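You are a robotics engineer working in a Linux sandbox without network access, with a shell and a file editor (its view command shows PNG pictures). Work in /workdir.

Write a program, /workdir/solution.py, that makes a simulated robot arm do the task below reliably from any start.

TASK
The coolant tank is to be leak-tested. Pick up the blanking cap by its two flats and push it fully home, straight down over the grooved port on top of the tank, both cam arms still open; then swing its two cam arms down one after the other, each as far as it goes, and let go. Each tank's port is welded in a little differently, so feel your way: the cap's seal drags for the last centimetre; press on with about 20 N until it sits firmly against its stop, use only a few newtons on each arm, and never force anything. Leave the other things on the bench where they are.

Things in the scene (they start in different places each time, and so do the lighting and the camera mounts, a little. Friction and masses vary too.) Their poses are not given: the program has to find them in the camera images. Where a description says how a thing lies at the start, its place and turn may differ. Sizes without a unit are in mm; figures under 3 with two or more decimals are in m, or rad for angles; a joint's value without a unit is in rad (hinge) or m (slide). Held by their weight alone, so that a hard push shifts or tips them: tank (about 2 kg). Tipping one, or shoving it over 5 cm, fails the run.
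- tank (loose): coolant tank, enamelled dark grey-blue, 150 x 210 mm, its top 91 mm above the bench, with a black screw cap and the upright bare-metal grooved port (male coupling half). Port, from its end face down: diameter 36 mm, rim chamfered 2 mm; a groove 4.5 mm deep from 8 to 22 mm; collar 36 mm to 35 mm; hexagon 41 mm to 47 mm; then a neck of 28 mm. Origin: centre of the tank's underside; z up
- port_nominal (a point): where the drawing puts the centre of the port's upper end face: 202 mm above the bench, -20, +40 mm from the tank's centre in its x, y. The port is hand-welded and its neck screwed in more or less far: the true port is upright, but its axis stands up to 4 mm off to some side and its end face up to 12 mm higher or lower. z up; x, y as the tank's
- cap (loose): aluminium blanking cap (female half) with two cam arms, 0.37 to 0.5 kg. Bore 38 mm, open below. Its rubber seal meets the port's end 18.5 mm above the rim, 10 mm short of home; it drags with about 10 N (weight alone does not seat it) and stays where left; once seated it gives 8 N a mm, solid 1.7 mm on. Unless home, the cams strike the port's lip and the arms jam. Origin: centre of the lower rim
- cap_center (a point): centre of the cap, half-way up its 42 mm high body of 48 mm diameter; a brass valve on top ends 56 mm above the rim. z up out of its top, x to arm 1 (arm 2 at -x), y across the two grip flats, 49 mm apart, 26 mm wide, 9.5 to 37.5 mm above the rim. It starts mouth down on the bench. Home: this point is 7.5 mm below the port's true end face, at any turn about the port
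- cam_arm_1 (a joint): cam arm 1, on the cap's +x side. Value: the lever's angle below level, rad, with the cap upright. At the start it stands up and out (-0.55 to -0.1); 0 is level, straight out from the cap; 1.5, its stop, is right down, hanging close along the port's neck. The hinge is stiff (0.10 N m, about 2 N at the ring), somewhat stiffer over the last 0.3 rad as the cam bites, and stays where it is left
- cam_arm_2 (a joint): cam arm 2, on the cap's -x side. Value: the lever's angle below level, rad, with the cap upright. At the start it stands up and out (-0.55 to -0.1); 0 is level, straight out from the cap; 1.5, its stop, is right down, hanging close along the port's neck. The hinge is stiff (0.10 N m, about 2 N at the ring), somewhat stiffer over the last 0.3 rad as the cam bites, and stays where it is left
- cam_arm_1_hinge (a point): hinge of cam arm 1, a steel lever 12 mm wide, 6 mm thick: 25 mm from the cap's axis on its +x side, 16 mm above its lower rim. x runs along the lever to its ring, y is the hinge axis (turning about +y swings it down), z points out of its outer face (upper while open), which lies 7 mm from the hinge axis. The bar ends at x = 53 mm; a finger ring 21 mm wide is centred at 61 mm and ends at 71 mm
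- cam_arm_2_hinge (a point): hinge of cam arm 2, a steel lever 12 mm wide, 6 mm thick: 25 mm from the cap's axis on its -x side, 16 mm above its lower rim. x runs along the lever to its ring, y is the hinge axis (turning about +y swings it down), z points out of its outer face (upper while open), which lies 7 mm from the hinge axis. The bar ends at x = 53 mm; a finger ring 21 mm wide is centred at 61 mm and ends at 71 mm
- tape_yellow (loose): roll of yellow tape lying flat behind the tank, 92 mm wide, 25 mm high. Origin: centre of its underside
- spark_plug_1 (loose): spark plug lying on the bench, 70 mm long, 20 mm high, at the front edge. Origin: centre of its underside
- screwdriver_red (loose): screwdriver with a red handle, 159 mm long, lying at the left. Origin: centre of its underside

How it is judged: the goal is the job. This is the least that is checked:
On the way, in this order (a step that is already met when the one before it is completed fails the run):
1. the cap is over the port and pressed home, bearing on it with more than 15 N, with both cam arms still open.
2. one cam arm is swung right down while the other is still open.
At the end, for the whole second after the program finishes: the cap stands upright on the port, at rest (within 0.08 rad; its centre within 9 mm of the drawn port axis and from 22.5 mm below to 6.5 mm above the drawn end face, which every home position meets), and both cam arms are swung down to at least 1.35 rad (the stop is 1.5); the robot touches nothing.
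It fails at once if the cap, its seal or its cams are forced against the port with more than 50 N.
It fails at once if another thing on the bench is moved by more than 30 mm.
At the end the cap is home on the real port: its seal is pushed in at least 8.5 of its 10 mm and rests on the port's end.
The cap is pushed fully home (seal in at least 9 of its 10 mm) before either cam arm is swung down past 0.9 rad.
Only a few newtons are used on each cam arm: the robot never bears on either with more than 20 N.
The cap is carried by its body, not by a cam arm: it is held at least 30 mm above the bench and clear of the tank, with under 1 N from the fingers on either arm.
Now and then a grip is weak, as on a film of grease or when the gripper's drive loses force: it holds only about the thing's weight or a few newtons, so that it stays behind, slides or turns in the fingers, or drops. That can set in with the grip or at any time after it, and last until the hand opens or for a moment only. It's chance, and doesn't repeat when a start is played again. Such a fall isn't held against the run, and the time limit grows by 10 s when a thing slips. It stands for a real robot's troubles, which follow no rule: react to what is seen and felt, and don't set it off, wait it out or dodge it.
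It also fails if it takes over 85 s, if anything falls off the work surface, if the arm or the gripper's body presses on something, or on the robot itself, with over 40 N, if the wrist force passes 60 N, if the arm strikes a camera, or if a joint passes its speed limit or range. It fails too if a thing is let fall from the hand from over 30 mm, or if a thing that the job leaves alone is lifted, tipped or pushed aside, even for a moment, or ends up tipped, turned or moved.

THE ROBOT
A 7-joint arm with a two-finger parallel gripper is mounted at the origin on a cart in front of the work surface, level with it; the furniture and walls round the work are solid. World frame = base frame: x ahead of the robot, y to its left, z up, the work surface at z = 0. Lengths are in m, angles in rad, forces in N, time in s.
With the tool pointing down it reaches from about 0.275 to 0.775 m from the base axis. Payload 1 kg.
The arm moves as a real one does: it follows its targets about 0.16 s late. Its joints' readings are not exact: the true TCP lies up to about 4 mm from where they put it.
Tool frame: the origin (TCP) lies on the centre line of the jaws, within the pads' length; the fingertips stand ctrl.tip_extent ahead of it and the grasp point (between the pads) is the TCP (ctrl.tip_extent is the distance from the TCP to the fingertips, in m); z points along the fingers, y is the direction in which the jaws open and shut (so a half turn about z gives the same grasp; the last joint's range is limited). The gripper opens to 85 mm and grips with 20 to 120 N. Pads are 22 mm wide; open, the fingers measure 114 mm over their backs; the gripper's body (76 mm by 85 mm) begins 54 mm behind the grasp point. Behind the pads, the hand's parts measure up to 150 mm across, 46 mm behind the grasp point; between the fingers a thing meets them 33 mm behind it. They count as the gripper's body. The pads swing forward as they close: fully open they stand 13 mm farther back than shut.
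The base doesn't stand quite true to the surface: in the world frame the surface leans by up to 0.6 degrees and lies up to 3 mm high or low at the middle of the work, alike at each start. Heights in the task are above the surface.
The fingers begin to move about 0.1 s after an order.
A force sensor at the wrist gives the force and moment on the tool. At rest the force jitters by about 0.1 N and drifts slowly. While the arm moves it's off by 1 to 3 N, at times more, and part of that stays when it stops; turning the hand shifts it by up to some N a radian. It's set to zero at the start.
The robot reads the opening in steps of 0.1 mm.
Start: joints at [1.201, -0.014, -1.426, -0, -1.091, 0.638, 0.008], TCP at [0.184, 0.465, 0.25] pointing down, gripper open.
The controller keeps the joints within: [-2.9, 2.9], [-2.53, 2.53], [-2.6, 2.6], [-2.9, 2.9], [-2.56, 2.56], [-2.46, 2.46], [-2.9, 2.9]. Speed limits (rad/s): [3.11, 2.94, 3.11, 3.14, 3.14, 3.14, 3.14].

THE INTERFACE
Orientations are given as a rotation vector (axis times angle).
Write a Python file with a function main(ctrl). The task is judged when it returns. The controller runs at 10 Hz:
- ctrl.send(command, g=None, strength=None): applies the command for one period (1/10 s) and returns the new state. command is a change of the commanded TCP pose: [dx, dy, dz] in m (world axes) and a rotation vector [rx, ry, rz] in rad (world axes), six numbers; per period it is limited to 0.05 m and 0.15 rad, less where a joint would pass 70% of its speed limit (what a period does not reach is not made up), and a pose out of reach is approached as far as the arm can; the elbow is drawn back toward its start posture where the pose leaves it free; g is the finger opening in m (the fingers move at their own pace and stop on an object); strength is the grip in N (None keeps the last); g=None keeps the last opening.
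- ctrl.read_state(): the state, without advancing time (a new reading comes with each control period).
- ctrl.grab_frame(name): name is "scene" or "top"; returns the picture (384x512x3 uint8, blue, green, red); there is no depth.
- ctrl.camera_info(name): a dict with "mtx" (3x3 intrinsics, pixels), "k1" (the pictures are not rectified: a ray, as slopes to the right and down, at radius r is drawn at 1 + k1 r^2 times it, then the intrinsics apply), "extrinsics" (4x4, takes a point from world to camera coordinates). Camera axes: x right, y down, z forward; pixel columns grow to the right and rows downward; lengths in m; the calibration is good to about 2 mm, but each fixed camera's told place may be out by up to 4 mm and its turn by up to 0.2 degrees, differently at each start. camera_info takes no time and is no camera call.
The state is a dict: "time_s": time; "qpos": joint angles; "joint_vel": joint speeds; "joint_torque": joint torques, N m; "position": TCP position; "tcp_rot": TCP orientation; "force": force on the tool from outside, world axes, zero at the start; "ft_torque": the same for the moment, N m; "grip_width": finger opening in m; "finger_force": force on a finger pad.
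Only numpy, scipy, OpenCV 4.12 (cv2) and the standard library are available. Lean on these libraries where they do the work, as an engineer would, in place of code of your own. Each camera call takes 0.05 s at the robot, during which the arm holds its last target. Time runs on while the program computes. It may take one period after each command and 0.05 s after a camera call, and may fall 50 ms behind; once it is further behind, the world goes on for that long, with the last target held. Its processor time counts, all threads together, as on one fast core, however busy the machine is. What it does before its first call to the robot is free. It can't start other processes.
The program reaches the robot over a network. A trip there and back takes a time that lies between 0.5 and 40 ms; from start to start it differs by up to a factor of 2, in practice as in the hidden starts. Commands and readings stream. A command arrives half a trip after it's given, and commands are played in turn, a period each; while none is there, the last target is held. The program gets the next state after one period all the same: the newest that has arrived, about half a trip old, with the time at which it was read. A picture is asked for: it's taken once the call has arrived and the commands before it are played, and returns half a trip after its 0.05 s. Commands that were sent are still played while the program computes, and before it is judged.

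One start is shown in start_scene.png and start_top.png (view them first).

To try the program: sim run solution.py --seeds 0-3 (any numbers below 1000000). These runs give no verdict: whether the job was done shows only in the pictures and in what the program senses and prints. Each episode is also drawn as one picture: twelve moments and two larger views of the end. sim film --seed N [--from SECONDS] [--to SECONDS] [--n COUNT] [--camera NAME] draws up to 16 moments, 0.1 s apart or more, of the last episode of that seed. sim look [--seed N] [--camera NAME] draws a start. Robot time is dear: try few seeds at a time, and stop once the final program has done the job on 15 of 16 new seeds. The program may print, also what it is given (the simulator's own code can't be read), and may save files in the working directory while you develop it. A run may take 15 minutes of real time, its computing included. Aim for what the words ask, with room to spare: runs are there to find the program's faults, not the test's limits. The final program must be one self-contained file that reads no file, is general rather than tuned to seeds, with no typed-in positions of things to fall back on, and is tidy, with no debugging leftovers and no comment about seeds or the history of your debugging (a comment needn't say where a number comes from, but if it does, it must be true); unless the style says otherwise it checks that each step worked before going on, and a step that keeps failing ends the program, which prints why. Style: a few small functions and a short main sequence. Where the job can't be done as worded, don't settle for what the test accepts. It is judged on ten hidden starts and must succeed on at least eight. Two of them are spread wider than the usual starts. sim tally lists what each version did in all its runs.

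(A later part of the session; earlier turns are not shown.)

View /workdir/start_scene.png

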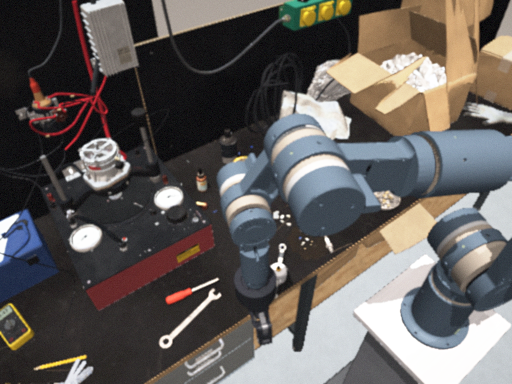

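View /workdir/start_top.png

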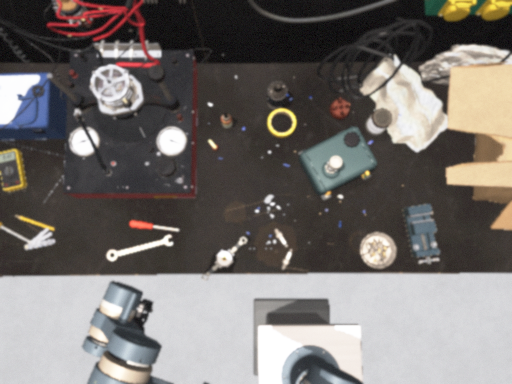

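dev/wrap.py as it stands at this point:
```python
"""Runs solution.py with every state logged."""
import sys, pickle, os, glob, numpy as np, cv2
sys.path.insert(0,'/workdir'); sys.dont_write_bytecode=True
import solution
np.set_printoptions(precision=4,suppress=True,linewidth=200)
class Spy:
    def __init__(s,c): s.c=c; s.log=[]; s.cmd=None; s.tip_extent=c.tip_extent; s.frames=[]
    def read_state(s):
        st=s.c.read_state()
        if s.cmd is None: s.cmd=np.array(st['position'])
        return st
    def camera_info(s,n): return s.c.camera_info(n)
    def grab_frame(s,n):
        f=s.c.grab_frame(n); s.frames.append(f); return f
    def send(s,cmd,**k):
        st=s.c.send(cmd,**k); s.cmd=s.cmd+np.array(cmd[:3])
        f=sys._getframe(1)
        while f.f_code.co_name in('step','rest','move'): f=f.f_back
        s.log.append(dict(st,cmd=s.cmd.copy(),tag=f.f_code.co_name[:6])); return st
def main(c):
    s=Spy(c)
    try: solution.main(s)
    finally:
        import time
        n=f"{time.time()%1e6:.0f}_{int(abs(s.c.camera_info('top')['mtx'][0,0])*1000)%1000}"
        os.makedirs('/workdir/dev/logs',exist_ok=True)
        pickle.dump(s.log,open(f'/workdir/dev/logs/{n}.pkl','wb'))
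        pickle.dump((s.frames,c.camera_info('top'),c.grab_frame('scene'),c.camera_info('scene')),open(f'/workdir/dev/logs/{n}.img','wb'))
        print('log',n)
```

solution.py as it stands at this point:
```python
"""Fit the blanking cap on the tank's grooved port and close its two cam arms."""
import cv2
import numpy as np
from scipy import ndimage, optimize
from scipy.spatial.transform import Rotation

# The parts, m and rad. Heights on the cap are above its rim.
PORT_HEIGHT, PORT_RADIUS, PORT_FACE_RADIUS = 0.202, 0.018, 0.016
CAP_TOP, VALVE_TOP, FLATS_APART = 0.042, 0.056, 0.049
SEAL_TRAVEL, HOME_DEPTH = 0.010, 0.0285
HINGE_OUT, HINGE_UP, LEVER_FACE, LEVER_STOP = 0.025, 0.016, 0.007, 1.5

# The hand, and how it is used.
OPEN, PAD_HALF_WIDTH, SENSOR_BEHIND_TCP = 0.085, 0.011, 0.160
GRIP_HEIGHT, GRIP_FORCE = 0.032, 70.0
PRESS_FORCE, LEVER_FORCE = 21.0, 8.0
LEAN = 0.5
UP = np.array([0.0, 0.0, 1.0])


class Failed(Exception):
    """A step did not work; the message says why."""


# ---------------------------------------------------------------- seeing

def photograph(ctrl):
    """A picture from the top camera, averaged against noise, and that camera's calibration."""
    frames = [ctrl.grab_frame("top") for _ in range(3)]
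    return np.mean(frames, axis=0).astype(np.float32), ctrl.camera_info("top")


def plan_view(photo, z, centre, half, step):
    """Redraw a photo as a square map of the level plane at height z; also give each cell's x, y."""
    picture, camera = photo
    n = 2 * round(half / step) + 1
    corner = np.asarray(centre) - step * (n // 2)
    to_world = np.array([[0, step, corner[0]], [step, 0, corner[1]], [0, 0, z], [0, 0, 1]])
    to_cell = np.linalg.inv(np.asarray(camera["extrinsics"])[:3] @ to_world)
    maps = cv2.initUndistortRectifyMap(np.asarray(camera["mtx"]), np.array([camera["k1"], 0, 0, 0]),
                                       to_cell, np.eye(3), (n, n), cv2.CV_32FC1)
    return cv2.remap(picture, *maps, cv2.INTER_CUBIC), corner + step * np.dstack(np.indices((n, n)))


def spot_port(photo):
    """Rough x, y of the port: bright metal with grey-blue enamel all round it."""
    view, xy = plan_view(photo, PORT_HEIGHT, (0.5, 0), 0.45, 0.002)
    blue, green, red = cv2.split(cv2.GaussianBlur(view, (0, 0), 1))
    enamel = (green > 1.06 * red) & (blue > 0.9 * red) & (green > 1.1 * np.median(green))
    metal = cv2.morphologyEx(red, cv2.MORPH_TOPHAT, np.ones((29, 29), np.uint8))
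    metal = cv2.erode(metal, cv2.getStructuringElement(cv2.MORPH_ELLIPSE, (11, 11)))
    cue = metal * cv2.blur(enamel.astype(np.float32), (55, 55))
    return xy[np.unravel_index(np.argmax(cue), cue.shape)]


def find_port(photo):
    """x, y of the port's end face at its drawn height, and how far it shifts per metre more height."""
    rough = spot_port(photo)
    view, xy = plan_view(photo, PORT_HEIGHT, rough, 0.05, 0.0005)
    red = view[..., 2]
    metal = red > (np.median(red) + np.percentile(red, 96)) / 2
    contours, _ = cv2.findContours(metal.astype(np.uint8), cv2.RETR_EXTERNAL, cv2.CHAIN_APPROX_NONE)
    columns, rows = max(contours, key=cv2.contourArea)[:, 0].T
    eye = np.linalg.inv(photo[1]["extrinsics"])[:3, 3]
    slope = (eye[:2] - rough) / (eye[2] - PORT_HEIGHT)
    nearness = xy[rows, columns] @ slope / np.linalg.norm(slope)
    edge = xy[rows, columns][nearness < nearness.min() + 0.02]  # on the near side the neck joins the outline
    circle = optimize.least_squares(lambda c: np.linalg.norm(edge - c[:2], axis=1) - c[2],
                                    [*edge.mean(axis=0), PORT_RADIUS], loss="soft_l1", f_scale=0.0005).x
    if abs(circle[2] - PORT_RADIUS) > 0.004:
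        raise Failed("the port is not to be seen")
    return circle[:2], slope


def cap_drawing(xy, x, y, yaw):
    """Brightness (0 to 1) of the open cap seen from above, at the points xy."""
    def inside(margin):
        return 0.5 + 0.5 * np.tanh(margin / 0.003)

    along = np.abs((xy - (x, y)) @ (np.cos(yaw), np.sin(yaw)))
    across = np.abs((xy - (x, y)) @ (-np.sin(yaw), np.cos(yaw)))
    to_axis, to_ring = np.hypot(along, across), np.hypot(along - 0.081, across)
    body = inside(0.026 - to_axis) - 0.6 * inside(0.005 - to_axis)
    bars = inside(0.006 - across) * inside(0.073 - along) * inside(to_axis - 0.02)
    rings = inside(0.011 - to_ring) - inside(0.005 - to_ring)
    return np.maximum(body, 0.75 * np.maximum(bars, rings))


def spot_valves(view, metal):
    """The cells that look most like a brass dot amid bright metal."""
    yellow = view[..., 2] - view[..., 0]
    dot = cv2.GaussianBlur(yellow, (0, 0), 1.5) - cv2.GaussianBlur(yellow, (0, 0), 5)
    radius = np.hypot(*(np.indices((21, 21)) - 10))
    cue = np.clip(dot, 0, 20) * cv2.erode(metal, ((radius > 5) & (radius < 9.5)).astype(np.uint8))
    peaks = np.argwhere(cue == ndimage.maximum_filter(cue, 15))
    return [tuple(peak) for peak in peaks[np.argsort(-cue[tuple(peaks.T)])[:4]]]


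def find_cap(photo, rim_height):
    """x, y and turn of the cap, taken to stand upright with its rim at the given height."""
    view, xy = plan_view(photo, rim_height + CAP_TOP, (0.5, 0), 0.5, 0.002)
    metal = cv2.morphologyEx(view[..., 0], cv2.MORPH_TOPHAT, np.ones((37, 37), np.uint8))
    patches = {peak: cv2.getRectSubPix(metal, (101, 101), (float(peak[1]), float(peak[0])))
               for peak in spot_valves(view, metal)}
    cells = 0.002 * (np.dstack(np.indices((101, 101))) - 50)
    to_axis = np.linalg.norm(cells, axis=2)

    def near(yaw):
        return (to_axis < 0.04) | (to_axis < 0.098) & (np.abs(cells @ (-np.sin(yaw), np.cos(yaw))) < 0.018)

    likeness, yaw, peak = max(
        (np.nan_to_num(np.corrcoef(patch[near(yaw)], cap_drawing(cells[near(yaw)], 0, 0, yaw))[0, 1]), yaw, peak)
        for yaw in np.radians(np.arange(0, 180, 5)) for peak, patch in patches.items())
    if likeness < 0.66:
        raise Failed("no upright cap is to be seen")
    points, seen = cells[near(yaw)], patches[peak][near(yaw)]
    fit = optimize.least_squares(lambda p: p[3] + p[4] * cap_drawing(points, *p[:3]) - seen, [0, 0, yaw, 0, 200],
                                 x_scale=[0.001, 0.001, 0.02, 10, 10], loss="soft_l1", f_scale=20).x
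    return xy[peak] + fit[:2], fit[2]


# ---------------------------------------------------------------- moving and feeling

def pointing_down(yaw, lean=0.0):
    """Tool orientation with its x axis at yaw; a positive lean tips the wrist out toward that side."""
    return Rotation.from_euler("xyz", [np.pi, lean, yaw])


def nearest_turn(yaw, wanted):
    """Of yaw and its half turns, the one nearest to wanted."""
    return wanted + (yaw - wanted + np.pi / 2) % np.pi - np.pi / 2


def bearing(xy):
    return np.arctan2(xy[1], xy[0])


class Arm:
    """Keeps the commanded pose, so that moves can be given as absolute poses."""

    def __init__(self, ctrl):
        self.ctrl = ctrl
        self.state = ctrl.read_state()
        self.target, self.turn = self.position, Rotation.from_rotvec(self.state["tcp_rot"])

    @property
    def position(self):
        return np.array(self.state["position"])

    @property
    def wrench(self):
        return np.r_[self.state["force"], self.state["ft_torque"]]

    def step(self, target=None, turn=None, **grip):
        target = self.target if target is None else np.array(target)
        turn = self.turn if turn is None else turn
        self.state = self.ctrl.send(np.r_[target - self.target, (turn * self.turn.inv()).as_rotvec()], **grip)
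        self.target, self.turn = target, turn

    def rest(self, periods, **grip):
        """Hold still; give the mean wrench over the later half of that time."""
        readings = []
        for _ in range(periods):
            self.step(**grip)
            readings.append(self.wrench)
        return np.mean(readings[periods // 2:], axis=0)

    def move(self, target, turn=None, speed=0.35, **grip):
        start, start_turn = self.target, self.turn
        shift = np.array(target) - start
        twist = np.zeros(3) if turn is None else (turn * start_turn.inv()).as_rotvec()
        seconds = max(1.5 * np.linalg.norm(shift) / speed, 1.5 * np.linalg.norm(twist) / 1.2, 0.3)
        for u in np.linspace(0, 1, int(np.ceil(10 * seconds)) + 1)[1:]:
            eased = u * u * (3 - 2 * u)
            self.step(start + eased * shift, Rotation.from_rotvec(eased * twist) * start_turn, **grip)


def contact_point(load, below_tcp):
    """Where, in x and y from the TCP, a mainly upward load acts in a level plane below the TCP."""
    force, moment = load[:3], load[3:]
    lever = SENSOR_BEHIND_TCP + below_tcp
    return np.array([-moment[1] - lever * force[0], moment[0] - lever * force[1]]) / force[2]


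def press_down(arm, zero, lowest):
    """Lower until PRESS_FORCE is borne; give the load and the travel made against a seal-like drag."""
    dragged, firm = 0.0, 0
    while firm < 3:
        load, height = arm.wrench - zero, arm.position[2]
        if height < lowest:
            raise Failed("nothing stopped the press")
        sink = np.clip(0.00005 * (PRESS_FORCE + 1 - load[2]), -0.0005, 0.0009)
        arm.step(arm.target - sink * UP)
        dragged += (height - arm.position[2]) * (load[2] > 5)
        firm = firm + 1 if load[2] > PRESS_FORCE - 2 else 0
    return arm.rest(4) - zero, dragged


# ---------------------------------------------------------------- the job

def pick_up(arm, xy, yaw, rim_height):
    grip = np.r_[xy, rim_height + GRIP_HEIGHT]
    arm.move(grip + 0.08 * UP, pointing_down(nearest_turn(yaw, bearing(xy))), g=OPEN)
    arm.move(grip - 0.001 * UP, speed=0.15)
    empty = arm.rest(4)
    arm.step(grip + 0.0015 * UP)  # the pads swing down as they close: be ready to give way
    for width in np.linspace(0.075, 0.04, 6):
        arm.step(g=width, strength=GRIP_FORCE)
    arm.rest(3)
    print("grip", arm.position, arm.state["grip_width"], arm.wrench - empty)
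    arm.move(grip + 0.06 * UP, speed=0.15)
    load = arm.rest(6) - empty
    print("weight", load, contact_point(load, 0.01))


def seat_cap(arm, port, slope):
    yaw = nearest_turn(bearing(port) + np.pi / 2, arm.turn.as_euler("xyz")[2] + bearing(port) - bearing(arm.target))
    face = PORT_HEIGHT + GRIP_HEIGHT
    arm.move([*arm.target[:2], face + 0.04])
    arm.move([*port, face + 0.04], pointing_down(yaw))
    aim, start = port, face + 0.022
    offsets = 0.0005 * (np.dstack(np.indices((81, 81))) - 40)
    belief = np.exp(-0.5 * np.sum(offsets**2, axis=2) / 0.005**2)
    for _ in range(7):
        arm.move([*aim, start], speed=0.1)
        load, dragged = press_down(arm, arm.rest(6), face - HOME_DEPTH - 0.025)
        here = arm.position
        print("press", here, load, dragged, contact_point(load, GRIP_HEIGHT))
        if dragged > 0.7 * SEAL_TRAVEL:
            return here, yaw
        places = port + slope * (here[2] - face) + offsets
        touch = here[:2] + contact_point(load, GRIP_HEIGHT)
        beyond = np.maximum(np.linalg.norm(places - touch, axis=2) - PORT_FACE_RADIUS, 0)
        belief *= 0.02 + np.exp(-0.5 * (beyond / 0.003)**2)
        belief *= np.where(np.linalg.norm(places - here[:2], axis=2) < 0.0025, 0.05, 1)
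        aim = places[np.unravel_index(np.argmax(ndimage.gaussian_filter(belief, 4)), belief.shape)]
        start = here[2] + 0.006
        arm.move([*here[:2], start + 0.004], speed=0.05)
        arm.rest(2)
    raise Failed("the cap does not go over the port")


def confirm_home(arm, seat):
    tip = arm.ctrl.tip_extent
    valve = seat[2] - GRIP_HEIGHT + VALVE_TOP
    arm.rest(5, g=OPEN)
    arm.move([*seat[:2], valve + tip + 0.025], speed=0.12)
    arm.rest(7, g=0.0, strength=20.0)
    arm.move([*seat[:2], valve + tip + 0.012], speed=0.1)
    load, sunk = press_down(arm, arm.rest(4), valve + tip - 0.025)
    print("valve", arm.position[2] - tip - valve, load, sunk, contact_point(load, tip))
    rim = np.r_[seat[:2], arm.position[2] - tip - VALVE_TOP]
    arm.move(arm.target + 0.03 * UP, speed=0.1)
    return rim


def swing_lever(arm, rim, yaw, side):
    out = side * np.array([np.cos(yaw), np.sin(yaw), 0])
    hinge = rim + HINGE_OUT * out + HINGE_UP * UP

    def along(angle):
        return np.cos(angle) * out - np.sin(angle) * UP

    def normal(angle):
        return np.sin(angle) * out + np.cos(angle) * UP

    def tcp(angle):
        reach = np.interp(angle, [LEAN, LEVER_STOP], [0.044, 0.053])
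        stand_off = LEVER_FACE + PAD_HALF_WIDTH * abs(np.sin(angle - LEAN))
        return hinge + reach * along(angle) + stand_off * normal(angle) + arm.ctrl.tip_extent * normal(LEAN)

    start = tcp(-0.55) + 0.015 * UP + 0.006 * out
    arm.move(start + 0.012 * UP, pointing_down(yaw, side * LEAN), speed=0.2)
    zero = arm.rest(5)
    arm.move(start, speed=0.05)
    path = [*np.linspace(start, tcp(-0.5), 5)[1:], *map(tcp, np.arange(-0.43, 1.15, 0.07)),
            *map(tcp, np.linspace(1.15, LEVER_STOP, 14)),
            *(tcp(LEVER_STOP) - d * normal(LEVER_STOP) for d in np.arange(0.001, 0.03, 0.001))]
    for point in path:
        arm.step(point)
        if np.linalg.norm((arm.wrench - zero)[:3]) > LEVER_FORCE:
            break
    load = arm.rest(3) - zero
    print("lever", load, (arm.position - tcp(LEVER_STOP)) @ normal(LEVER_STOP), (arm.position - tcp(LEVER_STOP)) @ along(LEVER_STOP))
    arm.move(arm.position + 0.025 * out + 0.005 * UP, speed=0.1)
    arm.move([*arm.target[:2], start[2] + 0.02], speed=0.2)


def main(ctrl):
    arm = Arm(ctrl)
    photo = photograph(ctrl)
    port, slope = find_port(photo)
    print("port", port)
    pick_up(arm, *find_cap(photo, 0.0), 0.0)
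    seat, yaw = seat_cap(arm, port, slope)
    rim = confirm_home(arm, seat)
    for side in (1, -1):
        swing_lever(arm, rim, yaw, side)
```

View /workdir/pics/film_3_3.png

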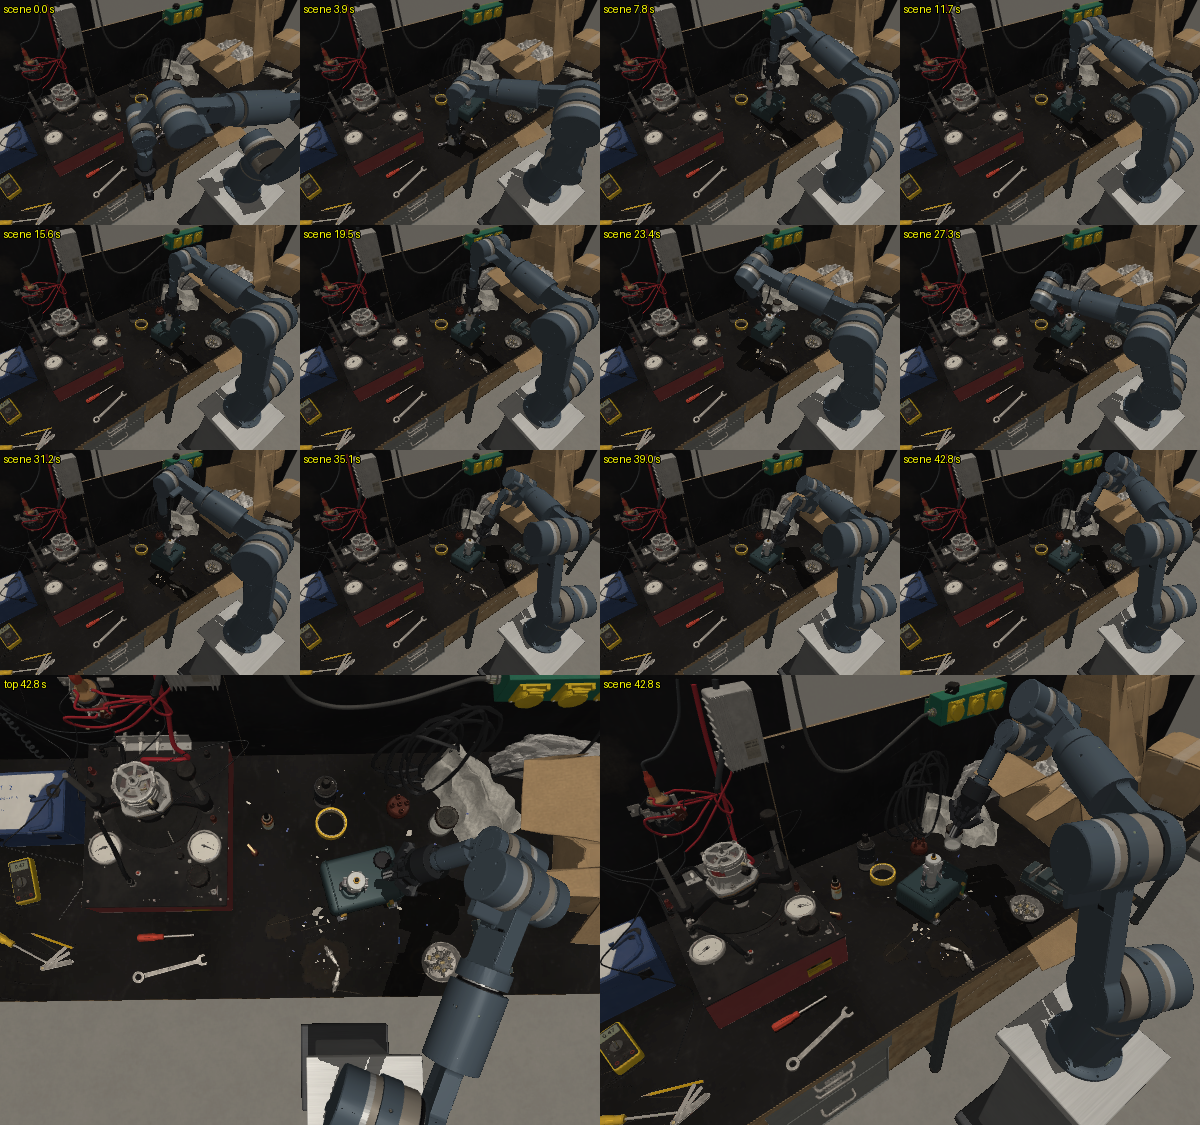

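```bash
cd /workdir; python3 - <<'E'
s=open('solution.py').read()
s=s.replace('''GRIP_HEIGHT, GRIP_FORCE = 0.032, 70.0
PRESS_FORCE, LEVER_FORCE = 21.0, 8.0
LEAN = 0.5
''','''GRIP_HEIGHT, GRIP_FORCE = 0.032, 70.0
PRESS_FORCE, RIM_FORCE, LEVER_FORCE = 20.0, 14.0, 4.6
LEAN = 0.35  # keeps the gripper's body off the cap while a lever is pushed in
CARRY_HEIGHT = PORT_HEIGHT + GRIP_HEIGHT + 0.05
''')
s=s.replace('''    """x, y and turn of the cap, taken to stand upright with its rim at the given height."""''','''    """x, y and turn of the cap, taken to stand upright with its rim at the given height; None if not seen."""''')
s=s.replace('''        raise Failed("no upright cap is to be seen")
    points''','''        return None
    points''')
i=s.index('class Arm:')
s=s[:i]+'''class Arm:
    """Keeps the commanded pose, so that moves can be given as absolute poses, and watches the grip."""

    def __init__(self, ctrl):
        self.ctrl = ctrl
        self.state = ctrl.read_state()
        self.target, self.turn = self.position, Rotation.from_rotvec(self.state["tcp_rot"])
        self.home = self.target, self.turn
        self.held_from = None  # the pose at which the cap now in the hand was picked up

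    @property
    def position(self):
        return np.array(self.state["position"])

    @property
    def wrench(self):
        return np.r_[self.state["force"], self.state["ft_torque"]]

    def step(self, target=None, turn=None, **grip):
        target = self.target if target is None else np.array(target)
        turn = self.turn if turn is None else turn
        self.state = self.ctrl.send(np.r_[target - self.target, (turn * self.turn.inv()).as_rotvec()], **grip)
        self.target, self.turn = target, turn
        if self.held_from and self.state["grip_width"] < FLATS_APART - 0.006:
            self.held_from = None
            raise Failed("the cap slipped out of the fingers")

    def rest(self, periods, **grip):
        """Hold still; give the mean wrench over the later half of that time."""
        readings = []
        for _ in range(periods):
            self.step(**grip)
            readings.append(self.wrench)
        return np.mean(readings[periods // 2:], axis=0)

    def move(self, target, turn=None, speed=0.35, **grip):
        start, start_turn = self.target, self.turn
        shift = np.array(target) - start
        twist = np.zeros(3) if turn is None else (turn * start_turn.inv()).as_rotvec()
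        seconds = max(1.5 * np.linalg.norm(shift) / speed, 1.5 * np.linalg.norm(twist) / 1.2, 0.3)
        for u in np.linspace(0, 1, int(np.ceil(10 * seconds)) + 1)[1:]:
            eased = u * u * (3 - 2 * u)
            self.step(start + eased * shift, Rotation.from_rotvec(eased * twist) * start_turn, **grip)

    def move_to_height(self, z, **how):
        self.move([*self.target[:2], z], **how)

    def let_go(self):
        self.held_from = None
        self.step(self.position)
        self.rest(5, g=OPEN)


def contact_point(load):
    """Where, in x and y from the TCP, a mainly upward load acts on the rim of the held cap."""
    force, moment = load[:3], load[3:]
    lever = SENSOR_BEHIND_TCP + GRIP_HEIGHT
    return np.array([-moment[1] - lever * force[0], moment[0] - lever * force[1]]) / force[2]


def off_centre(load):
    return np.linalg.norm(contact_point(load)) > 0.012


def press_down(arm, expected, lowest, force=PRESS_FORCE, stop_on_rim=False):
    """Lower the tool, slowly below the expected height and giving way sideways, until it bears with force.

    Gives the load it ends with and how far it sank against a drag like the seal's.
    """
    zero, dragged, firm = arm.rest(5), 0.0, 0
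    while firm < 3:
        load, height = arm.wrench - zero, arm.position[2]
        if height < lowest or arm.target[2] < height - 0.015:
            raise Failed("pressing down met no firm stop")
        if stop_on_rim and load[2] > RIM_FORCE and dragged < 0.003 and off_centre(load):
            break
        fastest = 0.0015 if height > expected and load[2] < 2 else 0.0008
        sink = np.clip(0.00005 * (force + 2 - load[2]), -0.001, fastest) if load[2] > 2 else fastest
        give = 0.00015 * (load[:2] - np.clip(load[:2], -1.2, 1.2))
        arm.step(arm.target + np.r_[give, -sink])
        dragged += (height - arm.position[2]) * (load[2] > 5)
        firm = firm + 1 if load[2] > force - 1 else 0
    return arm.rest(3) - zero, dragged


# ---------------------------------------------------------------- the cap

def pick_up(arm, xy, yaw):
    """Grip the cap by its flats and check, a little above the bench, that its weight came along."""
    grip = np.r_[xy, GRIP_HEIGHT]
    arm.move(grip + 0.09 * UP, pointing_down(nearest_turn(yaw, bearing(xy))), g=OPEN)
    arm.move(grip - 0.001 * UP, speed=0.15)
    empty = arm.rest(4)
    arm.step(grip + 0.0015 * UP)  # the pads swing down as they close: be ready to give way
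    for width in np.linspace(0.075, 0.04, 6):
        arm.step(g=width, strength=GRIP_FORCE)
    arm.rest(3)
    if abs(arm.state["grip_width"] - FLATS_APART) > 0.004:
        raise Failed("the fingers did not close on the cap's flats")
    arm.held_from = grip, arm.turn
    arm.move(grip + 0.06 * UP, speed=0.15)
    if (arm.rest(5) - empty)[2] > -1.5:
        raise Failed("the cap did not come up with the hand")


def carry_to_port(arm, port):
    """Hold the cap over the port, its arms across the line from the base so that both can be reached."""
    yaw = arm.turn.as_euler("xyz")[2] + bearing(port) - bearing(arm.target)
    yaw = nearest_turn(bearing(port) + np.pi / 2, yaw)
    arm.move_to_height(CARRY_HEIGHT)
    arm.move([*port, CARRY_HEIGHT], pointing_down(yaw))
    return yaw


def weigh_places(places, cap, touch):
    """How well each place for the port explains that the cap's rim met it at touch."""
    beyond_face = np.maximum(np.linalg.norm(places - touch, axis=2) - PORT_FACE_RADIUS, 0)
    would_enter = np.linalg.norm(places - cap, axis=2) < 0.0025
    return (0.02 + np.exp(-0.5 * (beyond_face / 0.003)**2)) * np.where(would_enter, 0.05, 1)


def seat_cap(arm, port, slope):
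    """Feel the cap onto the port, press it home and let go; give where its rim should now be."""
    level = PORT_HEIGHT + GRIP_HEIGHT  # TCP height with the rim at the drawn end face
    offsets = 0.0005 * (np.dstack(np.indices((81, 81))) - 40)
    belief = np.exp(-0.5 * np.sum(offsets**2, axis=2) / 0.005**2)
    arm.move_to_height(level + 0.04)
    for _ in range(6):
        load, dragged = press_down(arm, level + 0.018, level - HOME_DEPTH - 0.032, stop_on_rim=True)
        here = arm.position
        print("press", here, load, dragged, contact_point(load))
        if dragged > 0.7 * SEAL_TRAVEL and not (off_centre(load) and here[2] > level - 0.02):
            arm.let_go()
            return here - GRIP_HEIGHT * UP
        places = port + slope * np.clip(here[2] - level, -0.015, 0.015) + offsets
        belief *= weigh_places(places, here[:2], here[:2] + contact_point(load))
        aim = places[np.unravel_index(np.argmax(ndimage.gaussian_filter(belief, 4)), belief.shape)]
        arm.move(here + (0.010 + dragged) * UP, speed=0.05)
        arm.move([*aim, arm.target[2] - 0.002], speed=0.03)
    raise Failed("the cap does not go over the port")


def press_valve(arm, rim, doubt):
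    """Press on the cap's top with shut fingers: proves it home whatever the grip did, and measures its height."""
    level = rim[2] + VALVE_TOP + arm.ctrl.tip_extent
    arm.move([*rim[:2], level + doubt + 0.012], speed=0.15)
    arm.rest(4, g=0.0, strength=20.0)
    arm.move_to_height(level + doubt)
    _, dragged = press_down(arm, level + 0.005, level - doubt - 0.008)
    rim = np.r_[rim[:2], arm.position[2] - arm.ctrl.tip_extent - VALVE_TOP]
    print("valve", arm.position[2] - level, _, dragged)
    arm.move(arm.position + 0.025 * UP, speed=0.1)
    if abs(rim[2] - (PORT_HEIGHT - HOME_DEPTH)) > 0.021:
        raise Failed("the cap does not stand at home height")
    return rim, dragged


def clear_view(arm):
    """Stand the cap back on the bench if it is still held, and take the arm out of the camera's way."""
    if arm.held_from:
        grip, turn = arm.held_from
        if np.linalg.norm(arm.target[:2] - grip[:2]) > 0.01:
            arm.move_to_height(CARRY_HEIGHT, speed=0.15)
            arm.move([*grip[:2], CARRY_HEIGHT], turn)
        arm.move(grip + 0.025 * UP)
        press_down(arm, grip[2] + 0.003, grip[2] - 0.012, force=6.0)
    arm.let_go()
    arm.move_to_height(arm.target[2] + 0.08)
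    arm.move(*arm.home, speed=0.45)
    arm.rest(2)


def fit_cap(arm):
    """Get the cap home on the port, starting afresh after a slip; give its rim's centre and its turn."""
    port = None
    for attempt in range(4):
        try:
            if attempt:
                clear_view(arm)
            photo = photograph(arm.ctrl)
            on_seal = PORT_HEIGHT - HOME_DEPTH + SEAL_TRAVEL
            cap = None if port is None else find_cap(photo, on_seal)
            if cap and np.linalg.norm(cap[0] - port) < 0.015:
                yaw = nearest_turn(cap[1], bearing(port) + np.pi / 2)
                arm.move([*cap[0], CARRY_HEIGHT + 0.02], pointing_down(yaw))
                return press_valve(arm, np.r_[cap[0], on_seal], 0.022)[0], yaw
            port, slope = find_port(photo)
            cap = find_cap(photo, 0.0)
            print("port", port, "cap", cap)
            if not cap:
                raise Failed("no cap is to be seen standing on the bench")
            pick_up(arm, *cap)
            yaw = carry_to_port(arm, port)
            return press_valve(arm, seat_cap(arm, port, slope), 0.014)[0], yaw
        except Failed as why:
            print(f"attempt {attempt + 1}: {why}")
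    raise Failed("the cap could not be fitted")


# ---------------------------------------------------------------- the cam arms

def lever_pose(hinge, out, angle, tip_extent):
    """TCP position that rests the leaning, shut fingertips on the outer face of a lever at this angle."""
    def normal(a):
        return np.sin(a) * out + np.cos(a) * UP

    reach = np.interp(angle, [LEAN, LEVER_STOP], [0.042, 0.051])
    stand_off = LEVER_FACE + PAD_HALF_WIDTH * abs(np.sin(angle - LEAN))
    return hinge + reach * normal(angle + np.pi / 2) + stand_off * normal(angle) + tip_extent * normal(LEAN)


def push_to_stop(arm, zero, out, stop, heading):
    """Creep on until the lever pushes back firmly; give how far short of the expected stop that was."""
    firm = 0
    while firm < 3:
        push, short = (arm.wrench - zero)[:3] @ out, (arm.position - stop) @ out
        if short < -0.016:  # a lever that still pushes back here is at its stop, and the tank is giving way
            if push < 2.5:
                raise Failed("the fingers met no cam arm")
            break
        arm.step(arm.target + heading * np.clip(0.0003 * (LEVER_FORCE + 0.4 - push), -0.0005, 0.0007))
        firm = firm + 1 if push > LEVER_FORCE else 0
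    print("lever", (arm.wrench - zero)[:3], short)
    return short


def swing_lever(arm, rim, yaw, side):
    """Swing one cam arm down to its stop; give how far short of the expected stop it ended."""
    out = side * np.array([np.cos(yaw), np.sin(yaw), 0])
    hinge = rim + HINGE_OUT * out + HINGE_UP * UP
    *arc, stop = (lever_pose(hinge, out, angle, arm.ctrl.tip_extent) for angle in [*np.linspace(-0.5, 1.25, 26), LEVER_STOP])
    start = arc[0] + 0.016 * UP + 0.005 * out
    arm.move(start + 0.01 * UP, pointing_down(yaw, side * LEAN), speed=0.2)
    zero = arm.rest(5)
    for point in [*np.linspace(arm.target, arc[0], 8)[1:-1], *arc]:
        if np.linalg.norm((arm.wrench - zero)[:3]) > 2 * LEVER_FORCE:
            short = np.inf
            break
        arm.step(point)
    else:
        short = push_to_stop(arm, zero, out, stop, (stop - arc[-1]) / np.linalg.norm(stop - arc[-1]))
    arm.move(arm.position + 0.025 * out + 0.008 * UP, speed=0.1)
    arm.move_to_height(start[2] + 0.02, speed=0.25)
    return short


def close_levers(arm, rim, yaw):
    shorts = [swing_lever(arm, rim, yaw, side) for side in (1, -1)]
    print(shorts)


def main(ctrl):
    arm = Arm(ctrl)
    try:
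        rim, yaw = fit_cap(arm)
        close_levers(arm, rim, yaw)
    except Failed as why:
        print(f"stopped: {why}")
'''
open('solution.py','w').write(s)
E
sim run dev/wrap.py --seeds 2,3,17
```

```text
seed 2: ran (90.33 s, 0.42 s of it while the program computed)
  peaks (forces smoothed over 0.04 s; joint_speed as a share of its limit): {'wrist_N': 31.77, 'joint_speed': 0.44}
  printed:
    port [ 0.6748 -0.0349] cap (array([0.3872, 0.3832]), np.float64(1.6958368255232585))
    attempt 1: the cap slipped out of the fingers
    port [ 0.6749 -0.035 ] cap (array([0.3881, 0.3825]), np.float64(1.6893727553133793))
    press [ 0.6743 -0.0348  0.2355] [-6.1915 -0.2645 17.3512 -0.0637  1.6546  0.0073] 0.0004402591052389826 [-0.0268 -0.0007]
    press [ 0.667  -0.0344  0.2373] [-3.5861 -0.7864 18.4406 -0.0922  0.422  -0.0091] 0.0002109054211868744 [0.0145 0.0032]
    press [ 0.666  -0.0377  0.2378] [-4.9166 -0.8665 21.1297  0.159   0.8038  0.0752] 0.00024283204510699985 [0.0066 0.0154]
    press [ 0.6653 -0.0305  0.2384] [-3.4999  0.6729 17.3908 -0.3056  0.6951 -0.0604] 0.0003331484102361004 [-0.0013 -0.025 ]
    press [ 0.6712 -0.038   0.2354] [ 0.1625  8.8552 29.1038  2.2081  0.0152  0.053 ] 0.002304425362878837 [-0.0016  0.0175]
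    press [ 0.6641 -0.036   0.2376] [-3.5204 -0.4512 17.528   0.075   0.5264  0.039 ] 0.00036802981779060495 [0.0085 0.0092]
    attempt 2: the cap does not go over the port
    port [ 0.6747 -0.0357] cap (array([0.3908, 0.3828]), np.float64(1.685270820637994))
    press [ 0.6742 -0.0354  0.2356] [-7.0997 -0.4465 16.3492 -0.1212  1.7072  0.0083] 0.0009850170401469738 [-0.021  -0.0022]
    press [ 0.6727 -0.0358  0.21  ] [-3.9014  2.6662 31.1908  0.4627  0.9081  0.0126] 0.011475680329418758 [-0.0051 -0.0016]
    valve 0.0023196301422784837 [-2.8109 -0.0515 19.9162  0.0328  0.4872 -0.0074] 0.0001317478636846392
    lever [0.4467 5.4155 5.9066] -0.00601927063195735
    lever [-1.4683 -6.7124  6.8429] -0.005266852864264088
    [np.float64(-0.00601927063195735), np.float64(-0.005266852864264088)]
    log 226932_711
seed 3: ran (42.35 s, 0.1 s of it while the program computed)
  peaks (forces smoothed over 0.04 s; joint_speed as a share of its limit): {'wrist_N': 35.64, 'joint_speed': 0.3}
  printed:
    port [0.5996 0.005 ] cap (array([0.4722, 0.2178]), np.float64(1.4847830011580767))
    press [0.6018 0.0041 0.2036] [-5.2862 -0.0754 38.5622  0.3401  0.9515  0.0301] 0.011212895373989645 [0.0016 0.0092]
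    valve -0.0025010561019035704 [-2.6146 -0.0774 21.7989  0.0506  0.4912  0.0031] 0.00021657095234484114
    lever [0.2205 5.2135 0.0123] -0.0012980296565885357
    lever [-1.0761 -5.5942  7.7253] -0.008476896035629665
    [np.float64(-0.0012980296565885357), np.float64(-0.008476896035629665)]
    log 226875_711
seed 17: ran (56.45 s, 0.1 s of it while the program computed)
  peaks (forces smoothed over 0.04 s; joint_speed as a share of its limit): {'wrist_N': 33.95, 'joint_speed': 0.38}
  printed:
    port [ 0.6219 -0.1844] cap (array([0.522 , 0.2222]), np.float64(0.5061433768601185))
    press [ 0.6227 -0.1841  0.2305] [-5.1393  2.6573 22.8536  0.2052  0.8222 -0.072 ] 0.0001774570993463842 [ 0.0072 -0.0133]
    press [ 0.623  -0.1882  0.2297] [-5.3916  2.9446 34.1028  0.2065  0.8364 -0.059 ] 0.000981188718887388 [ 0.0058 -0.0105]
    press [ 0.6276 -0.1853  0.2303] [-3.6648  0.7458 29.7773 -0.2924  0.7377 -0.0366] 0.000637369457361231 [-0.0011 -0.0146]
    press [ 0.6191 -0.1872  0.2302] [-4.6697  2.1267 23.986   0.1421  0.7859 -0.0499] 0.0005378216944229575 [ 0.0046 -0.0111]
    press [ 0.6264 -0.1926  0.2019] [-4.648   3.2368 35.7837  0.7509  0.7154  0.0058] 0.011359515953190097 [0.0049 0.0036]
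    valve 0.001364105428540735 [-2.3803  0.7228 20.2677  0.1572  0.4457  0.0221] 0.00023228483645146292
    lever [1.4401 4.8431 5.4463] 0.0012810214310151084
    lever [-3.2728 -5.9353  5.3331] -0.010628585745988288
    [np.float64(0.0012810214310151084), np.float64(-0.010628585745988288)]
    log 226887_711
seed 2 drawn, picture: /workdir/pics/film_6_2.png
seed 3 drawn, picture: /workdir/pics/film_6_3.png
seed 17 drawn, picture: /workdir/pics/film_6_17.png
3 run
```

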